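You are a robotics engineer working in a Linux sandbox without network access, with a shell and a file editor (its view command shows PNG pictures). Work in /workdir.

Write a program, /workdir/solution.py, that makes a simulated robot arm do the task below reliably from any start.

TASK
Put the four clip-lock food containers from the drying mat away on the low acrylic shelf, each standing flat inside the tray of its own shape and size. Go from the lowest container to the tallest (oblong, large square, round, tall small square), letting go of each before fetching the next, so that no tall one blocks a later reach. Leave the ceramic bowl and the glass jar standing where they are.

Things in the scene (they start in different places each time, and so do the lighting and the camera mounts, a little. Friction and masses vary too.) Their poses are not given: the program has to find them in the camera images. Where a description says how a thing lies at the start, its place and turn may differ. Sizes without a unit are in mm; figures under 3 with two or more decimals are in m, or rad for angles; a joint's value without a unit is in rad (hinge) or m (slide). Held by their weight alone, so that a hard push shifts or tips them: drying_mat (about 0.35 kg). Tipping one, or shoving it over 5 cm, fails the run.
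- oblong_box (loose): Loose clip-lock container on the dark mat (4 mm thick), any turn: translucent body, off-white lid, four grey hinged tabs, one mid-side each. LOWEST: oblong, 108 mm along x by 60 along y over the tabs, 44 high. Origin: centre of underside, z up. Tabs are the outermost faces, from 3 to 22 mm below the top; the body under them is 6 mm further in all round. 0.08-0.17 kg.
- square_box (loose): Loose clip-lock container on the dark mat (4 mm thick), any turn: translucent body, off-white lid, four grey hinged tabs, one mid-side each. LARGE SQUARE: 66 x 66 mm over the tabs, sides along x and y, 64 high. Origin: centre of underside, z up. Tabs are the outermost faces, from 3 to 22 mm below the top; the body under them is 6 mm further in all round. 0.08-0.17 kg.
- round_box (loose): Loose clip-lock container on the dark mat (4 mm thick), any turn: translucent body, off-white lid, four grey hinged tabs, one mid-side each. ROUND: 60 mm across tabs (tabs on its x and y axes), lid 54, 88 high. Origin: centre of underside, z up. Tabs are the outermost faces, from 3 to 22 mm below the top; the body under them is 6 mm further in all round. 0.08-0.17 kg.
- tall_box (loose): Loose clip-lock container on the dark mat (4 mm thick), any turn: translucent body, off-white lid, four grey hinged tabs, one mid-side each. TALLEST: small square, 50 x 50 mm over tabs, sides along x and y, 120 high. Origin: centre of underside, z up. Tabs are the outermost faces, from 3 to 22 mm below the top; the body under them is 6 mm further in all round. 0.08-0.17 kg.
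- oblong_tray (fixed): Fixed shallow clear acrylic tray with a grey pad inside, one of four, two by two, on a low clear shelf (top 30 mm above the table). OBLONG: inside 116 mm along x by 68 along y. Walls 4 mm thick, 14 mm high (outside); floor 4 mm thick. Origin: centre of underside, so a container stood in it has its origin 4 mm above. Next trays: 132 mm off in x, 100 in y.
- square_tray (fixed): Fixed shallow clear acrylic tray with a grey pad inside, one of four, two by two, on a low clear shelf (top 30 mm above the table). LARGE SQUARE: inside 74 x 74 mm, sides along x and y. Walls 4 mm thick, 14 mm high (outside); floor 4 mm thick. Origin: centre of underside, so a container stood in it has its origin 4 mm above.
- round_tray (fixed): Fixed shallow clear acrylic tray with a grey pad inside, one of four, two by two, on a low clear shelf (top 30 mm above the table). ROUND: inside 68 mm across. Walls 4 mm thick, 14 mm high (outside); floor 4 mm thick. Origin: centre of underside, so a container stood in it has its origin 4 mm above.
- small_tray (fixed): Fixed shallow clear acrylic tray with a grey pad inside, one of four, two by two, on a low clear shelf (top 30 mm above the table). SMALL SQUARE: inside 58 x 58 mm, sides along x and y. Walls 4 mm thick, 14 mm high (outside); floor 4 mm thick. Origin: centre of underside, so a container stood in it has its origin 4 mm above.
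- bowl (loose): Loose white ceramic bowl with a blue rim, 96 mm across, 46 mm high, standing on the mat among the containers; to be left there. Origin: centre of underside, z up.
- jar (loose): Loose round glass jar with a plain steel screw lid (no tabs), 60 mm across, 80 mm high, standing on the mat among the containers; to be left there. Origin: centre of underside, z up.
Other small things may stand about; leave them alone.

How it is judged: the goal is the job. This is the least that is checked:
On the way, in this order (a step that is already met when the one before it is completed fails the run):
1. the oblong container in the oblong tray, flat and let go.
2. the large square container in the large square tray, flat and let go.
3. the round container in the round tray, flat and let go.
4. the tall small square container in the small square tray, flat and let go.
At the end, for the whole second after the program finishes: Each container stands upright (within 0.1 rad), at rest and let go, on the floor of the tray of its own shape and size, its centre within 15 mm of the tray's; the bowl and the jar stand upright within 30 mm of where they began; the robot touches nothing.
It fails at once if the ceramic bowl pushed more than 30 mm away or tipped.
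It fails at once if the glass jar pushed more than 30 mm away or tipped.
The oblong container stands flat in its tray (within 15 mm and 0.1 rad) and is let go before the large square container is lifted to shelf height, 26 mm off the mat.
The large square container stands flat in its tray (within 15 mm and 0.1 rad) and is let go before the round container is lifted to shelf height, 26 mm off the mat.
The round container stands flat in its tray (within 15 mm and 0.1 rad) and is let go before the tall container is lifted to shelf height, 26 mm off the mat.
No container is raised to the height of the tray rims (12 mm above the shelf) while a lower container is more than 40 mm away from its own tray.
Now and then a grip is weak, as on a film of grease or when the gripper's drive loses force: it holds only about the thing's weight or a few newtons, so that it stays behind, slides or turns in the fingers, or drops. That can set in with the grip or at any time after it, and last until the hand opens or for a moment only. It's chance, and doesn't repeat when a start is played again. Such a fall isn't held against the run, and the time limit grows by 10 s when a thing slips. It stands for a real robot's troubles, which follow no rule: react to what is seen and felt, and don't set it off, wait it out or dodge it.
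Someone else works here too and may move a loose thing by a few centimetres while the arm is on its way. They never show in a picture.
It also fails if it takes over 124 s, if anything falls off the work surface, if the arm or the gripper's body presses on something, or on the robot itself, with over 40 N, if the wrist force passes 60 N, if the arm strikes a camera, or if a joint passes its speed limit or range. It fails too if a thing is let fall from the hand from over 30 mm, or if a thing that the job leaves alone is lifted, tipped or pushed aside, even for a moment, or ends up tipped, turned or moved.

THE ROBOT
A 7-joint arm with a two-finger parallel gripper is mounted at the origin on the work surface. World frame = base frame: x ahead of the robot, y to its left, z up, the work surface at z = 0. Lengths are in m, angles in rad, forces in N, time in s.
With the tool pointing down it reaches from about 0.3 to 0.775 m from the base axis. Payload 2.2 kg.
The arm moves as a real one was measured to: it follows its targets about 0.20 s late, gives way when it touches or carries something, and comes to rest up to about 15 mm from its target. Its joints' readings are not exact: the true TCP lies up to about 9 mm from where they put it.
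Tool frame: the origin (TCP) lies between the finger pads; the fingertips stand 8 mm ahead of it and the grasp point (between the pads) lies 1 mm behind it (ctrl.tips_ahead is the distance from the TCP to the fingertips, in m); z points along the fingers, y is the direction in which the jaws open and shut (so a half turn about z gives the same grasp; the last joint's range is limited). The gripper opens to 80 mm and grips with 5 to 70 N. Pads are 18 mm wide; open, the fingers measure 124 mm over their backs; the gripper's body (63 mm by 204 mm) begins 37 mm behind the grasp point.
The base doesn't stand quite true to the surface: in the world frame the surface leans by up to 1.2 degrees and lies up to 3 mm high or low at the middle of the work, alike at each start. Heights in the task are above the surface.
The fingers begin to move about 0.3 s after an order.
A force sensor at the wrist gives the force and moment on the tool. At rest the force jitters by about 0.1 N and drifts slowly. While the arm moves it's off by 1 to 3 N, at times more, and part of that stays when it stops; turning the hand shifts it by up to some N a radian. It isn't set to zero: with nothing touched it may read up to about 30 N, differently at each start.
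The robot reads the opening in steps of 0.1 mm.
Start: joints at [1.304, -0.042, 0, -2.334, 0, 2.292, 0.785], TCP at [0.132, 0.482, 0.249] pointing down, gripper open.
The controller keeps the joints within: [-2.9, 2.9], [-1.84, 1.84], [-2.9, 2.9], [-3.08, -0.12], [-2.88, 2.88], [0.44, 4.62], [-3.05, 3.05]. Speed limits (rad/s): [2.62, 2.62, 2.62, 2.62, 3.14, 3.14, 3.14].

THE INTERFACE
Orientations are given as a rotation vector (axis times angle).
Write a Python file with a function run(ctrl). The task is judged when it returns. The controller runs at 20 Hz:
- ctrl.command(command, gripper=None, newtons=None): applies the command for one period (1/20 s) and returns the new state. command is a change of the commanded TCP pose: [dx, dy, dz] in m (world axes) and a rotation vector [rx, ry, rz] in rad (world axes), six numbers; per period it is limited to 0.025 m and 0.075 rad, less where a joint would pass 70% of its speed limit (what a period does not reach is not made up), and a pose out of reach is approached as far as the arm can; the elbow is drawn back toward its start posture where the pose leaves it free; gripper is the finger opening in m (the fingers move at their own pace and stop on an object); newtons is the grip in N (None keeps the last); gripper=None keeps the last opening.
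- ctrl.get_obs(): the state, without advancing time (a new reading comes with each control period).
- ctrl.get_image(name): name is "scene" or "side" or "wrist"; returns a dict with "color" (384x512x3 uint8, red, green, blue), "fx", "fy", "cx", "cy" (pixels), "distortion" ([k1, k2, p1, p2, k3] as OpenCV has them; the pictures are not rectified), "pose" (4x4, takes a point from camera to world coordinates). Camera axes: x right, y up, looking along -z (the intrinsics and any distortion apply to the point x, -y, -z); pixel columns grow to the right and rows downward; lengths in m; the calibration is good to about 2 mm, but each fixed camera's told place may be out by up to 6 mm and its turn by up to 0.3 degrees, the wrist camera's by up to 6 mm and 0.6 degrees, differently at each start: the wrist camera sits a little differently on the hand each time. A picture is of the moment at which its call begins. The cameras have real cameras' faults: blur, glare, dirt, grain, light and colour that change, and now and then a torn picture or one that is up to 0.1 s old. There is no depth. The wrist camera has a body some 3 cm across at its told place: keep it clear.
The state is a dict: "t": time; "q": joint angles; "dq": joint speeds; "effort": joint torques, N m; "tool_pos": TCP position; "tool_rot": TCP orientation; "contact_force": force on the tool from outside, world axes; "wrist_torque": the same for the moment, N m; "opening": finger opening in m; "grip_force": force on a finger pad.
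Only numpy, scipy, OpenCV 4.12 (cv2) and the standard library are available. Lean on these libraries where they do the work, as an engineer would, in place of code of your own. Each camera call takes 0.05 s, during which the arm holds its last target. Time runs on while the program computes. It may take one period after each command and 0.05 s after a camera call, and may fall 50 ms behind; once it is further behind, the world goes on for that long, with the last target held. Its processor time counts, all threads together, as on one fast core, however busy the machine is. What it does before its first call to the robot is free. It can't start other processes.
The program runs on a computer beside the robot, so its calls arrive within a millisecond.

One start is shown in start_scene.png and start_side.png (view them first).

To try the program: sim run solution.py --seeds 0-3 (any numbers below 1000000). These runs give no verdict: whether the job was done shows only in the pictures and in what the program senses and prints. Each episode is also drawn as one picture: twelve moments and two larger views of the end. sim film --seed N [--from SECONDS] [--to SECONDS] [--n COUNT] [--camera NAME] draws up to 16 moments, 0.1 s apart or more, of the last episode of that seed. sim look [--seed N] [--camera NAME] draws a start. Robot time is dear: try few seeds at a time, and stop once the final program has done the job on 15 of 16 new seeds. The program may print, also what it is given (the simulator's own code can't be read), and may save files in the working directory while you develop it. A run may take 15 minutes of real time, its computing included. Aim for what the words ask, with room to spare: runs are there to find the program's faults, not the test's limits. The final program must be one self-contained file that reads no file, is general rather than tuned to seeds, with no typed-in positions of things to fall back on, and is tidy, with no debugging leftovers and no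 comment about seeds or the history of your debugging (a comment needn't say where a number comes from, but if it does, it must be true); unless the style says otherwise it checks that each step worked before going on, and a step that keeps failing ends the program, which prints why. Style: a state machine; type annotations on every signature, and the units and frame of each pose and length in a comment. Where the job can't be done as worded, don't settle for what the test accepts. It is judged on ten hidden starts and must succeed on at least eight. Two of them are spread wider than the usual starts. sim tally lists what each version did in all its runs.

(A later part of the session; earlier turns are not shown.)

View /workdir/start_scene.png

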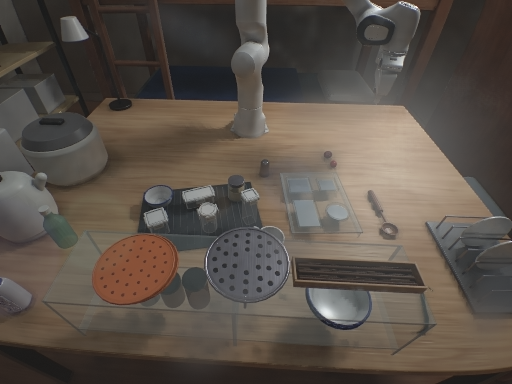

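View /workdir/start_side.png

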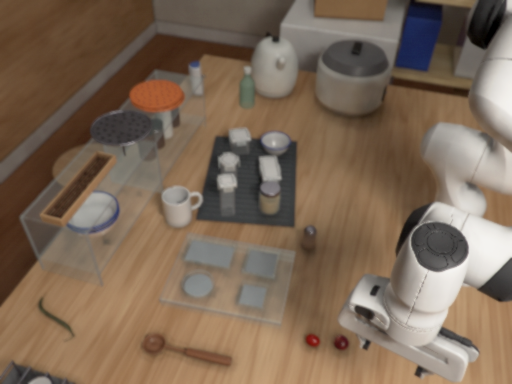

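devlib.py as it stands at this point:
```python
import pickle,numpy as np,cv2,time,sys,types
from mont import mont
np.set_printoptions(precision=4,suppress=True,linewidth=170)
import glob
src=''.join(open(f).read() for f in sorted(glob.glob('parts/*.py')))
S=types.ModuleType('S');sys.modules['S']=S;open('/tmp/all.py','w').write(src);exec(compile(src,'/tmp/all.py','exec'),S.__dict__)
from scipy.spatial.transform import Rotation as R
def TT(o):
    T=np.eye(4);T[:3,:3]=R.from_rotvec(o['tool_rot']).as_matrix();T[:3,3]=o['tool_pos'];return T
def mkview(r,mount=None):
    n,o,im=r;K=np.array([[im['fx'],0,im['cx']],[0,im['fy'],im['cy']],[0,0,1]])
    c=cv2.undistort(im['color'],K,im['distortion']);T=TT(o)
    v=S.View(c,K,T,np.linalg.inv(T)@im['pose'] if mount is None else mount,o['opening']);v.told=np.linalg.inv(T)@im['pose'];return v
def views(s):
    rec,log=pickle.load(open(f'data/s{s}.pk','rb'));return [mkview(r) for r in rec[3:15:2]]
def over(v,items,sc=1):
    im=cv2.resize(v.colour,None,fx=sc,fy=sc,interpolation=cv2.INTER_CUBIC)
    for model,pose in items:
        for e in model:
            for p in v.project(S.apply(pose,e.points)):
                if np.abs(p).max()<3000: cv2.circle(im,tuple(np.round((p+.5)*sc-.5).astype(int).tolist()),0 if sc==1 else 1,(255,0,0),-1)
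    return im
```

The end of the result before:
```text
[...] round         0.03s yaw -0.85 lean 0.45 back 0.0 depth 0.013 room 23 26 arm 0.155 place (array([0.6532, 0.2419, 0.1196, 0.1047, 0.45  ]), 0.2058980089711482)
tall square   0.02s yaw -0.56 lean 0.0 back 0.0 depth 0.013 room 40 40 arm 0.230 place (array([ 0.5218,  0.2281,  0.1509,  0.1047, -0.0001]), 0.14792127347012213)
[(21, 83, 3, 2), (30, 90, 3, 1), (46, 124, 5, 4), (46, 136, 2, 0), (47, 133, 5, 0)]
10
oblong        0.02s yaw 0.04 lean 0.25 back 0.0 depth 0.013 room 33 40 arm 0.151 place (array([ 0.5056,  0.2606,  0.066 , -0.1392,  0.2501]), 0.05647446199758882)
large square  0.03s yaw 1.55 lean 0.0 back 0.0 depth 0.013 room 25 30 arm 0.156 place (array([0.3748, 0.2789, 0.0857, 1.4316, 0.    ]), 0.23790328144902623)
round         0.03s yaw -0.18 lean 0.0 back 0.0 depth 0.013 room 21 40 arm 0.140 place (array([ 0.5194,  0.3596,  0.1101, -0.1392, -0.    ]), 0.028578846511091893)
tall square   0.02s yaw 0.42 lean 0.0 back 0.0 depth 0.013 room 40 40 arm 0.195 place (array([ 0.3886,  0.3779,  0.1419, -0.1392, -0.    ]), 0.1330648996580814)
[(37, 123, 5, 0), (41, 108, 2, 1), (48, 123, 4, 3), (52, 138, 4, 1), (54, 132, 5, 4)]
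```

```bash
cd /workdir; cat > harness.txt <<'E'


import pickle as _pk, time as _time
_run = run
def run(ctrl):
    np.set_printoptions(precision=4, suppress=True, linewidth=200)
    L = dict(steps=[], looks=[], ev=[], held=[]); cur = ['']; J = []
    def wrap(cls, name, after):
        f = getattr(cls, name)
        def g(self, *a, **k):
            r = f(self, *a, **k); after(self, r, *a); return r
        setattr(cls, name, g)
    wrap(Arm, 'step', lambda s, r, *a: L['steps'].append((cur[0], s.hand.copy(), s.trim.copy(), s.state)))
    wrap(Arm, 'look', lambda s, v, *a: L['looks'].append((cur[0], s.state['t'], v.colour, v.intrinsics, v.tool.copy(), v.mount, v.opening, a)))
    wrap(Job, 'see_held', lambda s, r, *a: L['held'].append((cur[0], s.arm.state['t'], s.shape.name, r, s.held.copy())))
    def state(name):
        f = getattr(Job, name)
        def g(self):
            J[:] = [self]; cur[0] = name; sh = self.shape; t0 = self.arm.state['t']; r = f(self); x = ''
            th = self.scene.things[sh]; mm = lambda v: (np.array(v) * 1000).round(1)
            if name == 'survey': x = f"mount {mm(self.arm.mount[:3,3]-[.076,-.0148,-.0846])} " + str([(t.shape.name, mm(t.pose[:3,3]).round().tolist(), round(t.quality,2)) for t in self.scene.things.values()]); L['scene0'] = ([(t.shape.name, t.pose) for t in self.scene.things.values()], self.scene.shelf.pose, [self.scene.shelf.slots[c] for c in CONTAINERS], self.scene.clutter)
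            if name == 'inspect' and r is State.APPROACH:
                g_ = self.grasp; c = self.scene.cloud(sh)
                x = f"{mm(th.pose[:3,3])} q{th.quality:.2f} yaw {self.pick[3]:.2f} lean {g_.lean} back {g_.back} d {g_.depth} room {mm(clearance(self.pick[None],BODY_BOXES,c))}{mm(clearance(self.pick[None],finger_boxes(g_.opening),c))}"
            if name == 'approach': x = f"{mm(th.pose[:3,3])} q{th.quality:.2f} err {mm(pose_error(hand_pose(self.arm.hand), self.arm.tool()))}"
            if name in ('take', 'set_down'): x = f"w {mm(self.arm.state['opening'])} held {mm(self.held[:3,3])} lean {np.arctan2(self.held[0,2],-self.held[2,2]):.3f}"
            if name == 'set_down': x += f" off {mm((np.linalg.inv(self.scene.shelf.tray(sh))@self.arm.tool()@self.held)[:3,3]-[0,0,sh.height])} shelfmove {mm(self.scene.shelf.pose[:3,3]-L['scene0'][1][:3,3])}"
            if name == 'release': o = np.linalg.inv(self.scene.shelf.tray(sh)) @ th.pose; x = f"off {mm(o[:3,3]-[0,0,sh.height])} tilt {tilt_of(o):.3f} yaw {nearest_turn(yaw_of(o),0,sh.turn):.3f} q{th.quality:.2f}"
            if name != 'carry' or r is not State.SET_DOWN: print(f"   [{t0:.1f}-{self.arm.state['t']:.1f}] {name} {x}")
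            return r
        setattr(Job, name, g)
    for n in 'survey inspect approach take carry set_down put_back release search review upend'.split():
        if hasattr(Job, n): state(n)
    try: _run(ctrl)
    finally:
        _pk.dump(L, open('data/run_SEED.pk', 'wb'))
E
cat > go.sh <<'E'
#!/bin/bash
cd /workdir; cat parts/*.py > solution.py; mkdir -p tmp
for s in "$@"; do echo $s; done | xargs -P 4 -I{} sh -c '(cat solution.py; sed s/SEED/{}/ harness.txt) > tmp/dev_{}.py; sim run tmp/dev_{}.py --seeds {} > tmp/out_{}.txt 2>&1'
for s in "$@"; do cat tmp/out_$s.txt; done
E
chmod +x go.sh; time ./go.sh 6
```

```text
seed 6: ran (91.53 s, 1.38 s of it while the program computed)
  peaks (forces smoothed over 0.04 s; joint_speed as a share of its limit): {'wrist_N': 6.98, 'joint_speed': 0.66}
  printed:
       [0.0-14.7] survey mount [ 0.4 -2.   5.3] [('tall square', [538.0, -292.0, 116.0], 1.0), ('round', [602.0, -119.0, 91.0], 0.9), ('large square', [540.0, -51.0, 62.0], 1.0), ('oblong', [613.0, -341.0, 44.0], 1.0), ('bowl', [482.0, -192.0, 46.0], 0.8), ('jar', [618.0, -219.0, 80.0], 0.61)]
       [14.7-18.9] inspect [ 609.8 -340.6   39.2] q1.00 yaw 1.23 lean 0.25 back 0.04 d 0.006 room [14.8][15.3]
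       [18.9-23.5] approach [ 611.8 -336.3   45. ] q0.88 err [-0.5  0.2  1.7 -1.6 -0.7 -1.7]
       [23.5-24.3] take w 53.5 held [41.9 -0.5  4.3] lean 0.267
      33.5 s  oblong: felt no floor
       [31.0-33.5] set_down w 53.5 held [41.7  0.3  3.6] lean 0.253 off [-1.8 -1.6 -7.5] shelfmove [-2.7 -1.7 -0.4]
      35.1 s  oblong: stands in its tray
       [33.5-35.1] release off [  1.5  -0.3 -10.7] tilt 0.052 yaw -0.003 q0.97
       [35.1-39.6] inspect [533.9 -52.4  60.2] q0.97 yaw 0.63 lean 0.65 back 0.007 d 0.005 room [5.7][5.7]
       [39.6-44.5] approach [533.5 -51.6  63.5] q0.88 err [-2.7  0.5  1.7  0.9  1.9  0.9]
       [44.5-45.2] take w 65.7 held [ 8.7 -1.  -4.2] lean 0.666
      52.3 s  large square: felt no floor
       [49.8-52.3] set_down w 65.7 held [ 8.4 -0.9 -3.8] lean 0.667 off [ 1.4  1.  -6.7] shelfmove [-2.7 -1.7 -0.4]
      53.9 s  large square: stands in its tray
       [52.3-53.9] release off [ 2.5  1.1 -7.3] tilt 0.038 yaw -0.015 q0.97
       [53.9-57.3] inspect [ 600.4 -119.1   88.7] q0.91 yaw 0.11 lean 0.0 back 0.0 d 0.013 room [33.6][10.1]
       [57.3-61.6] approach [ 599.6 -116.2   90.4] q0.86 err [-1.2  0.2  1.4  1.   5.7 -0.9]
       [61.6-62.4] take w 59.8 held [ -2.4   0.1 -14.3] lean 0.001
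      68.9 s  round: felt no floor
       [66.5-68.9] set_down w 59.8 held [ -2.4   0.2 -13.9] lean -0.013 off [ 1.1  0.  -7.9] shelfmove [-2.7 -1.7 -0.4]
      70.5 s  round: stands in its tray
       [68.9-70.5] release off [ 0.6 -0.8 -8.8] tilt 0.031 yaw 0.056 q0.95
       [70.5-73.8] inspect [ 536.1 -291.4  117. ] q0.97 yaw -0.10 lean 0.0 back 0.0 d 0.013 room [35.][40.]
       [73.8-79.1] approach [ 535.7 -288.8  120.3] q0.75 err [-3.   1.8 -0.2  4.2  9.8 -6.7]
       [79.1-79.9] take w 49.7 held [ -2.6   0.1 -14.4] lean 0.007
      88.4 s  tall square: felt no floor
       [85.3-88.4] set_down w 49.7 held [ -3.4   0.7 -13.5] lean 0.006 off [-2.3 -1.8 -9.2] shelfmove [-2.7 -1.7 -0.4]
      90.1 s  tall square: stands in its tray
       [88.4-90.1] release off [ -1.4  -2.1 -10.2] tilt 0.080 yaw 0.002 q1.00
       [90.1-90.1] review 
    Done: all four containers stand in their trays.
seed 6 drawn, picture: /workdir/pics/film_9_6.png
1 run

real	2m22.114s
user	0m0.025s
sys	0m0.044s
```

View /workdir/pics/film_9_6.png

```bash
cd /workdir; cat >> devlib.py <<'E'
def run(s): return pickle.load(open(f'data/run_{s}.pk','rb'))
def lv(l,mount=None):
    return S.View(l[2],l[3],l[4],l[5] if mount is None else mount,l[6])
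def clutter_pic(L):
    M=L['looks'][-1][5];V=[lv(l,M) for l in L['looks'] if l[0]=='survey'][1:];P=L['scene0'][3]
    g=S.Grid.over((.2,.86,-.66,.5),.0018);m=np.exp(S.mosaic(V,'light',g,0.0));m=np.dstack([np.clip(m*.9,0,255).astype('u1')]*3)
    for p in P[np.argsort(P[:,2])]:
        c=cv2.applyColorMap(np.uint8([[min(255,p[2]/.24*255)]]),cv2.COLORMAP_JET)[0,0,::-1]
        cv2.circle(m,(int((p[0]-g.x)/g.step),int((p[1]-g.y)/g.step)),2,c.tolist(),-1)
    return m
E
python3 -c "
from devlib import *
L=run(6)
ls=[l for l in L['looks'] if l[0] in('inspect','approach','take','set_down','release')]
mont([l[2] for l in ls],'m.png',5)
mont([clutter_pic(L)],'m2.png',1)
for st,h,tr,o in L['steps']:
    if 31<o['t']<35.2 or 66.5<o['t']<69.5: print(st,round(o['t'],2),(h[:3]*1000).round(1),((o['tool_pos']-h[:3])*1000).round(1),(tr[:3]*1000).round(1),o['contact_force'].round(1),round(o['grip_force'],1))
"; python3 -c "import matplotlib"
```

View /workdir/m.png

View /workdir/m2.png

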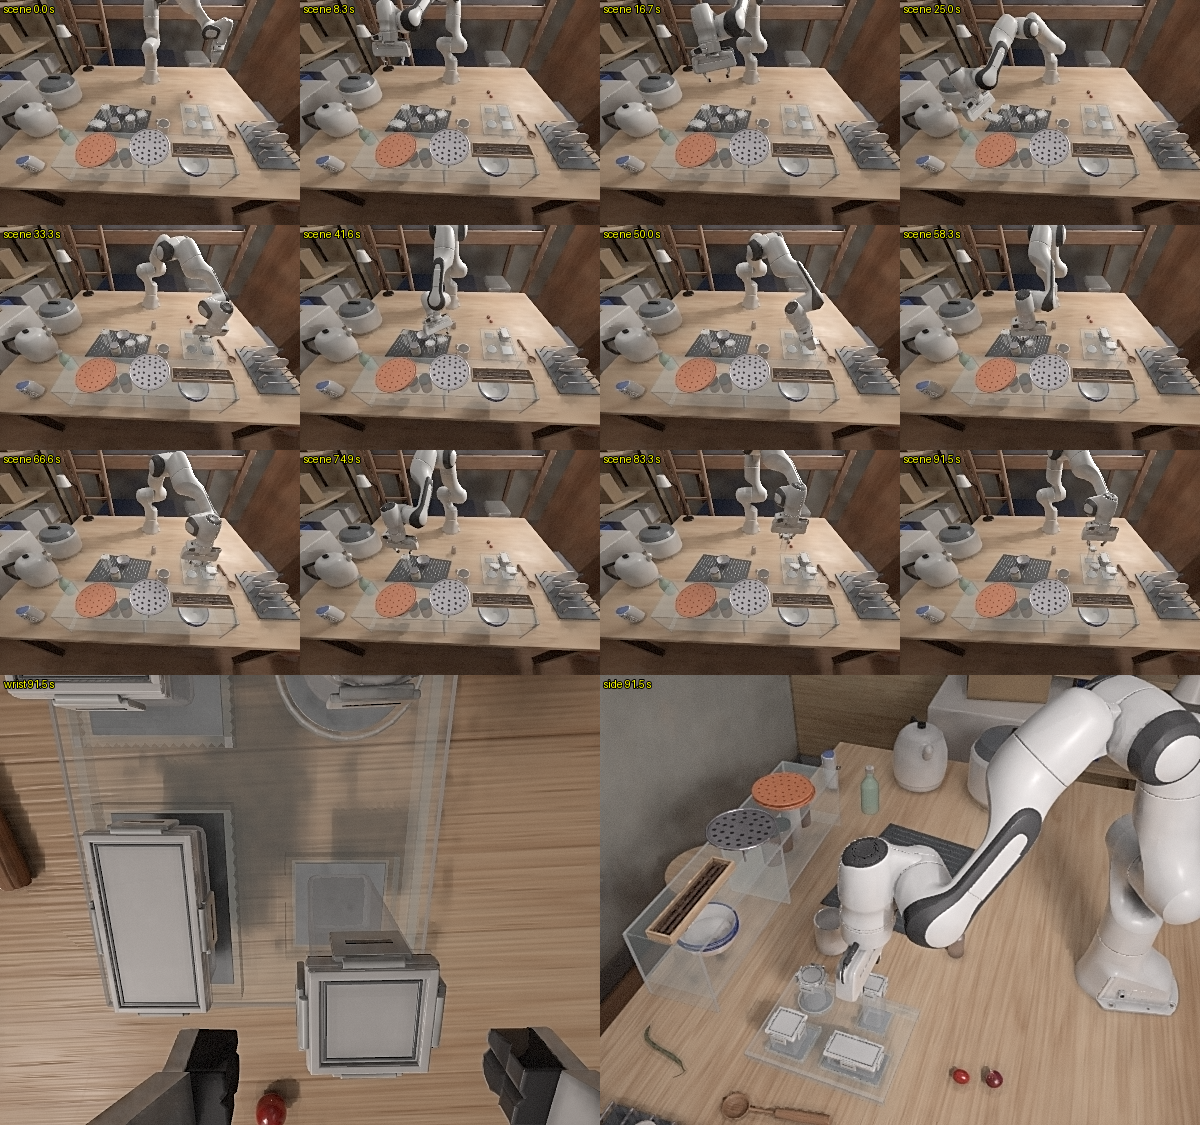

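```text
set_down 31.18 [511.6 390.6 105.6] [-1.7  2.  -7. ] [ 0.3 -0.2  1.1] [-6.8 12.4  0.5] 45.0
set_down 31.23 [510.4 389.8 102.9] [-0.4  2.8 -4.3] [ 0.7 -0.5  2.3] [-7.1 12.5  0.6] 45.0
set_down 31.27 [509.4 389.2 100.7] [ 0.8  3.5 -2.2] [ 1.  -0.7  3.5] [-6.9 12.5  0.3] 45.0
set_down 31.32 [509.3 389.1 100.5] [ 1.5  3.8 -2. ] [ 1.3 -0.9  4.6] [-7.2 12.8  0.7] 45.0
set_down 31.38 [509.3 389.1 100.5] [ 2.4  4.  -2.1] [ 1.4 -1.2  5.6] [-7.3 12.6  0.7] 45.0
set_down 31.43 [509.3 389.1 100.5] [ 3.1  4.2 -2.2] [ 1.2 -1.7  6.3] [-6.8 12.4  0.2] 45.0
set_down 31.48 [509.3 389.1 100.5] [ 3.6  4.4 -2.2] [ 0.8 -2.3  6.6] [-7.3 12.1  0.5] 45.0
set_down 31.52 [509.3 389.1 100.5] [ 4.   4.4 -2.2] [ 0.3 -2.9  6.9] [-7.6 11.8  0.4] 45.0
set_down 31.57 [509.3 389.1 100.5] [ 4.3  4.4 -2.1] [-0.3 -3.5  7.2] [-7.2 12.1 -0.1] 45.0
set_down 31.62 [509.3 389.1 100.5] [ 4.4  4.2 -2. ] [-0.9 -4.1  7.5] [-7.4 12.3  0.3] 45.0
set_down 31.68 [509.3 389.1 100.5] [ 4.4  3.9 -1.7] [-1.5 -4.7  7.8] [-6.7 12.7  0.1] 45.0
set_down 31.73 [509.3 389.1 100.5] [ 4.2  3.4 -1.5] [-2.1 -5.3  8. ] [-7.  12.5  0.3] 45.0
set_down 31.77 [509.3 389.1 100.5] [ 3.8  2.9 -1.2] [-2.7 -5.7  8.2] [-7.1 12.1  0. ] 45.0
set_down 31.82 [509.3 389.1 100.5] [ 3.4  2.3 -0.9] [-3.3 -6.2  8.4] [-7.3 12.1  0.4] 45.0
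set_down 31.88 [509.3 389.1 100.5] [ 2.8  1.8 -0.6] [-3.7 -6.5  8.5] [-6.8 12.4  0.6] 45.0
set_down 31.93 [509.3 389.1 100.5] [ 2.3  1.3 -0.3] [-4.1 -6.7  8.6] [-7.3 12.8  0.1] 45.0
set_down 31.98 [509.3 389.1 100.5] [1.7 0.8 0. ] [-4.4 -6.9  8.7] [-7.1 12.4  0.3] 45.0
set_down 32.02 [509.3 389.1 100.5] [1.1 0.4 0.3] [-4.7 -7.   8.7] [-6.8 12.6  0.5] 45.0
set_down 32.08 [509.3 389.1 100.5] [0.5 0.1 0.5] [-4.8 -7.1  8.6] [-6.5 12.7  1.1] 45.0
set_down 32.12 [509.3 389.1  99.2] [ 0.  -0.2  1.9] [-4.9 -7.1  8.6] [-6.8 12.7  0.7] 45.0
set_down 32.17 [509.3 389.1  98. ] [-0.4 -0.4  3.3] [-4.9 -7.1  8.5] [-7.  12.7  0.5] 45.0
set_down 32.23 [509.3 389.1  96.7] [-0.7 -0.6  4.5] [-4.9 -7.   8.3] [-6.9 12.3  0.9] 45.0
set_down 32.27 [509.3 389.1  95.5] [-1.  -0.8  5.4] [-4.8 -6.9  8.2] [-7.  12.   0.7] 45.0
set_down 32.33 [509.3 389.1  94.2] [-1.2 -0.9  6.1] [-4.6 -6.8  8. ] [-6.9 12.   1.1] 45.0
set_down 32.38 [509.3 389.1  93. ] [-1.5 -1.1  6.6] [-4.5 -6.7  7.7] [-7.2 12.4  1.2] 45.0
set_down 32.42 [509.3 389.1  91.7] [-1.8 -1.4  7. ] [-4.3 -6.5  7.3] [-6.9 12.4  0.9] 45.0
set_down 32.48 [509.3 389.1  90.5] [-2.  -1.7  7.5] [-4.  -6.3  6.8] [-6.5 12.7  0.6] 45.0
set_down 32.52 [509.3 389.1  89.2] [-2.3 -2.   7.9] [-3.7 -6.1  6.3] [-6.6 12.7  0.4] 45.0
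set_down 32.58 [509.3 389.1  88. ] [-2.5 -2.3  8.4] [-3.4 -5.8  5.7] [-6.7 12.5  0.2] 45.0
set_down 32.62 [509.3 389.1  86.7] [-2.7 -2.6  9. ] [-3.  -5.5  5.1] [-6.7 12.8  0.8] 45.0
set_down 32.67 [509.3 389.1  85.5] [-2.9 -2.8  9.5] [-2.7 -5.1  4.3] [-6.5 12.4  0.5] 45.0
set_down 32.73 [509.3 389.1  84.2] [-3. -3. 10.] [-2.3 -4.7  3.5] [-6.9 12.5  0.2] 45.0
set_down 32.77 [509.3 389.1  83. ] [-3.  -3.  10.1] [-1.8 -4.3  2.7] [-6.7 12.5  0.4] 45.0
set_down 32.83 [509.3 389.1  81.7] [-3.  -2.9 10. ] [-1.4 -3.9  1.8] [-6.1 13.6  0.5] 45.0
set_down 32.88 [509.3 389.1  80.5] [-3.1 -2.9  9.6] [-1.  -3.5  0.9] [-6.1 13.   0.7] 45.0
set_down 32.92 [509.3 389.1  79.2] [-3.3 -3.   8.8] [-0.6 -3.1  0.1] [-6.3 13.5  0.2] 45.0
set_down 32.98 [509.3 389.1  78. ] [-3.4 -3.   7.9] [-0.1 -2.7 -0.6] [-6.9 12.6  0.4] 45.0
set_down 33.02 [509.3 389.1  76.7] [-3.6 -3.   6.8] [ 0.4 -2.2 -1.2] [-6.9 13.1  0.7] 45.0
set_down 33.08 [509.3 389.1  75.5] [-3.9 -3.1  5.7] [ 0.9 -1.8 -1.7] [-6.4 12.3  0.9] 45.0
set_down 33.12 [509.3 389.1  74.2] [-4.1 -3.2  4.6] [ 1.4 -1.4 -1.9] [-6.8 12.4  0.5] 45.0
set_down 33.17 [509.3 389.1  73. ] [-4.3 -3.3  3.7] [ 2.  -0.9 -2.1] [-7.3 12.5  0.3] 45.0
set_down 33.23 [509.3 389.1  72.5] [-4.3 -3.3  2.6] [ 2.6 -0.5 -2. ] [-9.2 10.9  7.5] 45.0
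set_down 33.27 [509.3 389.1  72.5] [-3.6 -2.9  2.7] [ 2.6 -0.5 -2. ] [-6.8 12.2  1.8] 45.0
set_down 33.33 [509.3 389.1  72.5] [-3.1 -2.6  2.7] [ 3.1 -0.1 -2.2] [-7.3 12.   2.9] 45.0
set_down 33.38 [509.3 389.1  72.5] [-2.7 -2.2  2.6] [ 3.6  0.3 -2.5] [-7.4 11.8  3.3] 45.0
set_down 33.42 [509.3 389.1  72.5] [-2.3 -1.9  2.6] [ 3.9  0.6 -2.9] [-7.3 11.7  3.4] 45.0
set_down 33.48 [509.3 389.1  72.5] [-1.9 -1.5  2.6] [ 4.3  0.9 -3.2] [-7.2 12.2  3.8] 45.0
release 33.52 [509.3 389.1  72.5] [-1.5 -1.   2.6] [ 4.3  0.9 -3.2] [-6.6 12.   4.3] 45.0
release 33.58 [509.3 389.1  72.5] [-1.  -0.6  2.6] [ 4.3  0.9 -3.2] [-7.5 12.1  4.5] 45.0
release 33.62 [509.3 389.1  72.5] [-0.6 -0.2  2.6] [ 4.3  0.9 -3.2] [-7.4 11.8  4.3] 45.0
release 33.67 [509.3 389.1  72.5] [-0.3  0.1  2.6] [ 4.3  0.9 -3.2] [-7.6 11.9  4.4] 45.0
release 33.73 [509.3 389.1  72.5] [-0.1  0.3  2.6] [ 4.3  0.9 -3.2] [-7.5 12.   4.6] 45.0
release 33.77 [509.3 389.1  72.5] [0.  0.5 2.6] [ 4.3  0.9 -3.2] [-7.1 12.2  4.5] 45.0
release 33.83 [509.3 389.1  72.5] [0.1 0.5 2.5] [ 4.3  0.9 -3.2] [-6.6 12.3  2.7] 0.0
release 33.88 [509.3 389.1  72.5] [0.  0.4 1.8] [ 4.3  0.9 -3.2] [-6.5 12.2  2.6] 0.0
release 33.92 [509.3 389.1  72.5] [-0.2  0.2  0.9] [ 4.3  0.9 -3.2] [-6.5 12.4  2.3] 0.0
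release 33.98 [509.3 389.1  72.5] [-0.4  0.1 -0. ] [ 4.3  0.9 -3.2] [-6.7 12.6  2.3] 0.0
release 34.02 [509.3 389.1  72.5] [-0.5 -0.  -0.8] [ 4.3  0.9 -3.2] [-6.6 12.5  1.8] 0.0
release 34.08 [509.3 389.1  72.5] [-0.6 -0.  -1.3] [ 4.3  0.9 -3.2] [-6.6 12.5  1.9] 0.0
release 34.12 [509.3 389.1  72.5] [-0.5 -0.  -1.7] [ 4.3  0.9 -3.2] [-6.4 12.4  1.8] 0.0
release 34.17 [509.3 389.1  72.5] [-0.5 -0.  -1.9] [ 4.3  0.9 -3.2] [-6.4 12.2  1.7] 0.0
release 34.23 [509.3 389.1  72.5] [-0.4  0.  -1.9] [ 4.3  0.9 -3.2] [-6.3 12.2  1.7] 0.0
release 34.27 [509.3 389.1  74. ] [-0.3  0.1 -3.4] [ 4.3  0.9 -3.2] [-6.3 12.3  1.8] 0.0
release 34.33 [509.3 389.1  78.4] [-0.2  0.2 -7.6] [ 4.3  0.9 -3.2] [-6.4 12.4  1.7] 0.0
release 34.38 [509.3 389.1  85. ] [ -0.1   0.3 -14.1] [ 4.3  0.9 -3.2] [-6.4 12.5  1.7] 0.0
release 34.42 [509.3 389.1  93. ] [  0.3   0.7 -21.7] [ 4.3  0.9 -3.2] [-6.3 12.5  1.6] 0.0
release 34.48 [509.3 389.1 101.4] [  1.2   1.4 -29.1] [ 4.3  0.9 -3.2] [-6.7 12.9  0.8] 0.0
release 34.52 [509.3 389.1 109. ] [  2.4   2.4 -34.9] [ 4.3  0.9 -3.2] [-6.3 12.8  0.1] 0.0
release 34.58 [509.3 389.1 114.7] [  3.7   3.3 -37.5] [ 4.3  0.9 -3.2] [-6.2 12.8  0.8] 0.0
release 34.62 [509.3 389.1 118. ] [  4.7   4.  -36. ] [ 4.3  0.9 -3.2] [-7.  13.1  0.9] 0.0
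release 34.67 [509.3 389.1 118.5] [  5.6   4.6 -30.6] [ 4.3  0.9 -3.2] [-5.8 13.6  0.7] 0.0
release 34.73 [509.3 389.1 118.5] [  6.3   5.2 -24.1] [ 4.3  0.9 -3.2] [-7.  12.6  2. ] 0.0
release 34.77 [509.3 389.1 118.5] [  6.9   5.5 -18. ] [ 4.3  0.9 -3.2] [-6.2 12.3  1.3] 0.0
release 34.83 [509.3 389.1 118.5] [  7.3   5.8 -13. ] [ 4.3  0.9 -3.2] [-6.6 12.5  1.9] 0.0
release 34.88 [509.3 389.1 118.5] [ 7.5  5.9 -9.3] [ 4.3  0.9 -3.2] [-6.8 14.   2.5] 0.0
release 34.92 [509.3 389.1 118.5] [ 7.7  6.1 -7.2] [ 4.3  0.9 -3.2] [-7.  12.6  2.5] 0.0
release 34.98 [509.3 389.1 118.5] [ 7.7  6.1 -6.3] [ 4.3  0.9 -3.2] [-6.6 12.5  2.3] 0.0
inspect 35.17 [509.3 389.1 120. ] [ 7.5  5.9 -8. ] [ 4.3  0.9 -3.2] [-6.6 12.5  1.9] 0.0
carry 66.53 [596.3 284.1 142.7] [-6.3  1.6 -3.2] [ 0.2 -0.3 -0. ] [-4.7 12.2  0.2] 44.8
set_down 66.72 [596.2 284.1 141.3] [-6.2  1.4 -1.9] [ 1.1 -0.5  0.4] [-4.7 12.   0.3] 44.8
set_down 66.78 [596.1 284.2 138.5] [-6.1  1.4  0.9] [ 2.  -0.7  0.9] [-4.8 12.3  0. ] 44.8
set_down 66.83 [596.1 284.2 137. ] [-6.   1.3  2.4] [ 2.8 -0.9  1.4] [-4.8 12.2  0.3] 44.8
set_down 66.88 [596.1 284.2 137. ] [-5.9  1.1  2.3] [ 3.7 -1.1  1.8] [-4.8 12.4  0.4] 44.8
set_down 66.92 [596.1 284.2 137. ] [-5.7  0.8  2. ] [ 4.5 -1.2  2.1] [-4.7 12.   0.3] 44.8
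set_down 66.97 [596.1 284.2 137. ] [-5.4  0.4  1.6] [ 5.4 -1.3  2. ] [-4.6 12.   0.3] 44.8
set_down 67.03 [596.1 284.2 137. ] [-4.9 -0.   1.3] [ 6.1 -1.4  1.8] [-4.1 11.5  0.4] 44.8
set_down 67.08 [596.1 284.2 137. ] [-4.2 -0.4  1.2] [ 6.8 -1.4  1.6] [-4.2 11.9  0.3] 44.8
set_down 67.12 [596.1 284.2 137. ] [-3.4 -0.6  1. ] [ 7.4 -1.3  1.5] [-4.8 12.2  0.7] 44.8
set_down 67.17 [596.1 284.2 137. ] [-2.7 -0.7  0.9] [ 7.9 -1.3  1.3] [-4.7 11.7  0.6] 44.8
set_down 67.22 [596.1 284.2 137. ] [-2.  -0.8  0.8] [ 8.2 -1.2  1.2] [-4.1 11.7  0.4] 44.8
set_down 67.28 [596.1 284.2 137. ] [-1.4 -0.8  0.7] [ 8.5 -1.   1.1] [-4.5 12.2  0.4] 44.8
set_down 67.33 [596.1 284.2 137. ] [-0.9 -0.7  0.5] [ 8.7 -0.9  1. ] [-4.6 11.9  1.1] 44.8
set_down 67.38 [596.1 284.2 137. ] [-0.4 -0.5  0.4] [ 8.8 -0.8  0.9] [-4.3 12.   0.7] 44.8
set_down 67.42 [596.1 284.2 137. ] [-0.1 -0.3  0.2] [ 8.9 -0.8  0.8] [-4.3 12.3  0.5] 44.8
set_down 67.47 [596.1 284.2 137. ] [ 0.2 -0.1  0.1] [ 8.9 -0.7  0.8] [-4.3 12.3  0.3] 44.8
set_down 67.53 [596.1 284.2 135.8] [0.4 0.  1.2] [ 8.9 -0.7  0.8] [-4.4 12.7  0.1] 44.8
set_down 67.58 [596.1 284.2 134.5] [0.5 0.2 2.3] [ 8.8 -0.7  0.8] [-4.4 12.6  0. ] 44.8
set_down 67.62 [596.1 284.2 133.3] [0.6 0.3 3.3] [ 8.8 -0.7  0.9] [-4.6 12.2  0.1] 44.8
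set_down 67.67 [596.1 284.2 132. ] [0.7 0.3 4.1] [ 8.7 -0.8  0.9] [-4.3 12.5  0.1] 44.8
set_down 67.72 [596.1 284.2 130.8] [0.7 0.3 4.7] [ 8.6 -0.8  0.9] [-4.3 12.5  0.3] 44.8
set_down 67.78 [596.1 284.2 129.5] [0.8 0.3 5.1] [ 8.5 -0.9  0.7] [-4.5 12.1  0.7] 44.8
set_down 67.83 [596.1 284.2 128.3] [0.8 0.2 5.2] [ 8.4 -0.9  0.5] [-4.5 12.4  1.1] 44.8
set_down 67.88 [596.1 284.2 127. ] [0.9 0.1 5.2] [ 8.2 -0.9  0.3] [-4.9 12.3  0.8] 44.8
set_down 67.92 [596.1 284.2 125.8] [0.9 0.  5.1] [ 8.1 -0.9  0.1] [-5.  12.5  1.3] 44.8
set_down 67.97 [596.1 284.2 124.5] [ 0.9 -0.1  4.9] [ 8.  -0.9 -0.1] [-4.9 12.2  1.4] 44.8
set_down 68.03 [596.1 284.2 123.3] [ 0.9 -0.2  4.6] [ 7.9 -0.9 -0.2] [-4.5 12.2  1.1] 44.8
set_down 68.08 [596.1 284.2 122. ] [ 0.9 -0.3  4.3] [ 7.7 -0.9 -0.4] [-4.3 12.7  1. ] 44.8
set_down 68.12 [596.1 284.2 120.8] [ 0.9 -0.3  4. ] [ 7.6 -0.9 -0.4] [-4.3 12.5  0.5] 44.8
set_down 68.17 [596.1 284.2 119.5] [ 0.9 -0.4  3.8] [ 7.5 -0.8 -0.5] [-4.5 12.   0.8] 44.8
set_down 68.22 [596.1 284.2 118.3] [ 0.9 -0.4  3.6] [ 7.4 -0.8 -0.5] [-4.7 11.5  0.7] 44.8
set_down 68.28 [596.1 284.2 117. ] [ 0.9 -0.4  3.4] [ 7.2 -0.7 -0.5] [-4.3 12.   0.4] 44.8
set_down 68.33 [596.1 284.2 115.8] [ 0.9 -0.4  3.4] [ 7.1 -0.7 -0.4] [-4.6 12.2  0.7] 44.8
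set_down 68.38 [596.1 284.2 114.5] [ 0.8 -0.3  3.3] [ 7.  -0.6 -0.4] [-4.9 12.4  0.9] 44.8
set_down 68.42 [596.1 284.2 113.3] [ 0.8 -0.3  3.3] [ 6.9 -0.6 -0.3] [-4.6 12.5  0.6] 44.8
set_down 68.47 [596.1 284.2 112. ] [ 0.8 -0.3  3.4] [ 6.8 -0.5 -0.2] [-4.7 12.6  0.1] 44.8
set_down 68.53 [596.1 284.2 110.8] [ 0.8 -0.3  3.5] [ 6.6 -0.5 -0.2] [-4.  12.3  0.4] 44.8
set_down 68.58 [596.1 284.2 109.5] [ 0.8 -0.3  3.6] [ 6.5 -0.4 -0.1] [-4.9 12.3 -0.2] 44.8
set_down 68.62 [596.1 284.2 109. ] [ 0.8 -0.3  2.9] [ 6.4 -0.4 -0.1] [-4.5 12.   0.4] 44.8
set_down 68.67 [596.1 284.2 109. ] [ 0.8 -0.2  2. ] [ 6.3 -0.4 -0.1] [-5.3 11.7  5.7] 44.8
set_down 68.72 [596.1 284.2 109. ] [ 1.1 -0.1  2.1] [ 6.3 -0.4 -0.1] [-5.5 11.7  2.6] 44.8
set_down 68.78 [596.1 284.2 109. ] [ 1.2 -0.1  2.1] [ 6.2 -0.3 -0.3] [-5.1 12.   1.9] 44.8
set_down 68.83 [596.1 284.2 109. ] [ 1.2 -0.1  2.1] [ 6.  -0.3 -0.6] [-5.2 12.1  2.2] 44.8
set_down 68.88 [596.1 284.2 109. ] [ 1.2 -0.1  2.1] [ 5.8 -0.3 -0.9] [-5.1 12.   2.2] 44.8
release 68.92 [596.1 284.2 109. ] [ 1.2 -0.1  2.1] [ 5.8 -0.3 -0.9] [-5.  12.   2.1] 44.8
release 68.97 [596.1 284.2 109. ] [ 1.2 -0.1  2.1] [ 5.8 -0.3 -0.9] [-5.1 12.   2.3] 44.8
release 69.03 [596.1 284.2 109. ] [ 1.2 -0.1  2.1] [ 5.8 -0.3 -0.9] [-5.1 11.9  2.4] 44.8
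release 69.08 [596.1 284.2 109. ] [ 1.2 -0.1  2.1] [ 5.8 -0.3 -0.9] [-5.  11.9  2.5] 44.8
release 69.12 [596.1 284.2 109. ] [ 1.2 -0.1  2.1] [ 5.8 -0.3 -0.9] [-5.1 11.8  2.5] 44.8
release 69.17 [596.1 284.2 109. ] [ 1.2 -0.1  2.1] [ 5.8 -0.3 -0.9] [-5.1 11.8  2.6] 44.8
release 69.22 [596.1 284.2 109. ] [ 1.2 -0.   2. ] [ 5.8 -0.3 -0.9] [-4.9 11.9  1.6] 0.0
release 69.28 [596.1 284.2 109. ] [1.1 0.  1.7] [ 5.8 -0.3 -0.9] [-4.5 11.9  1.7] 0.0
release 69.33 [596.1 284.2 109. ] [1.  0.1 1.4] [ 5.8 -0.3 -0.9] [-4.7 11.7  1.5] 0.0
release 69.38 [596.1 284.2 109. ] [0.9 0.1 1. ] [ 5.8 -0.3 -0.9] [-4.4 11.9  1.4] 0.0
release 69.42 [596.1 284.2 109. ] [0.9 0.1 0.7] [ 5.8 -0.3 -0.9] [-4.7 11.9  1.5] 0.0
release 69.47 [596.1 284.2 109. ] [0.9 0.2 0.5] [ 5.8 -0.3 -0.9] [-4.4 12.1  1.5] 0.0
Traceback (most recent call last):
  File "<string>", line 1, in <module>
    import matplotlib
ModuleNotFoundError: No module named 'matplotlib'
```

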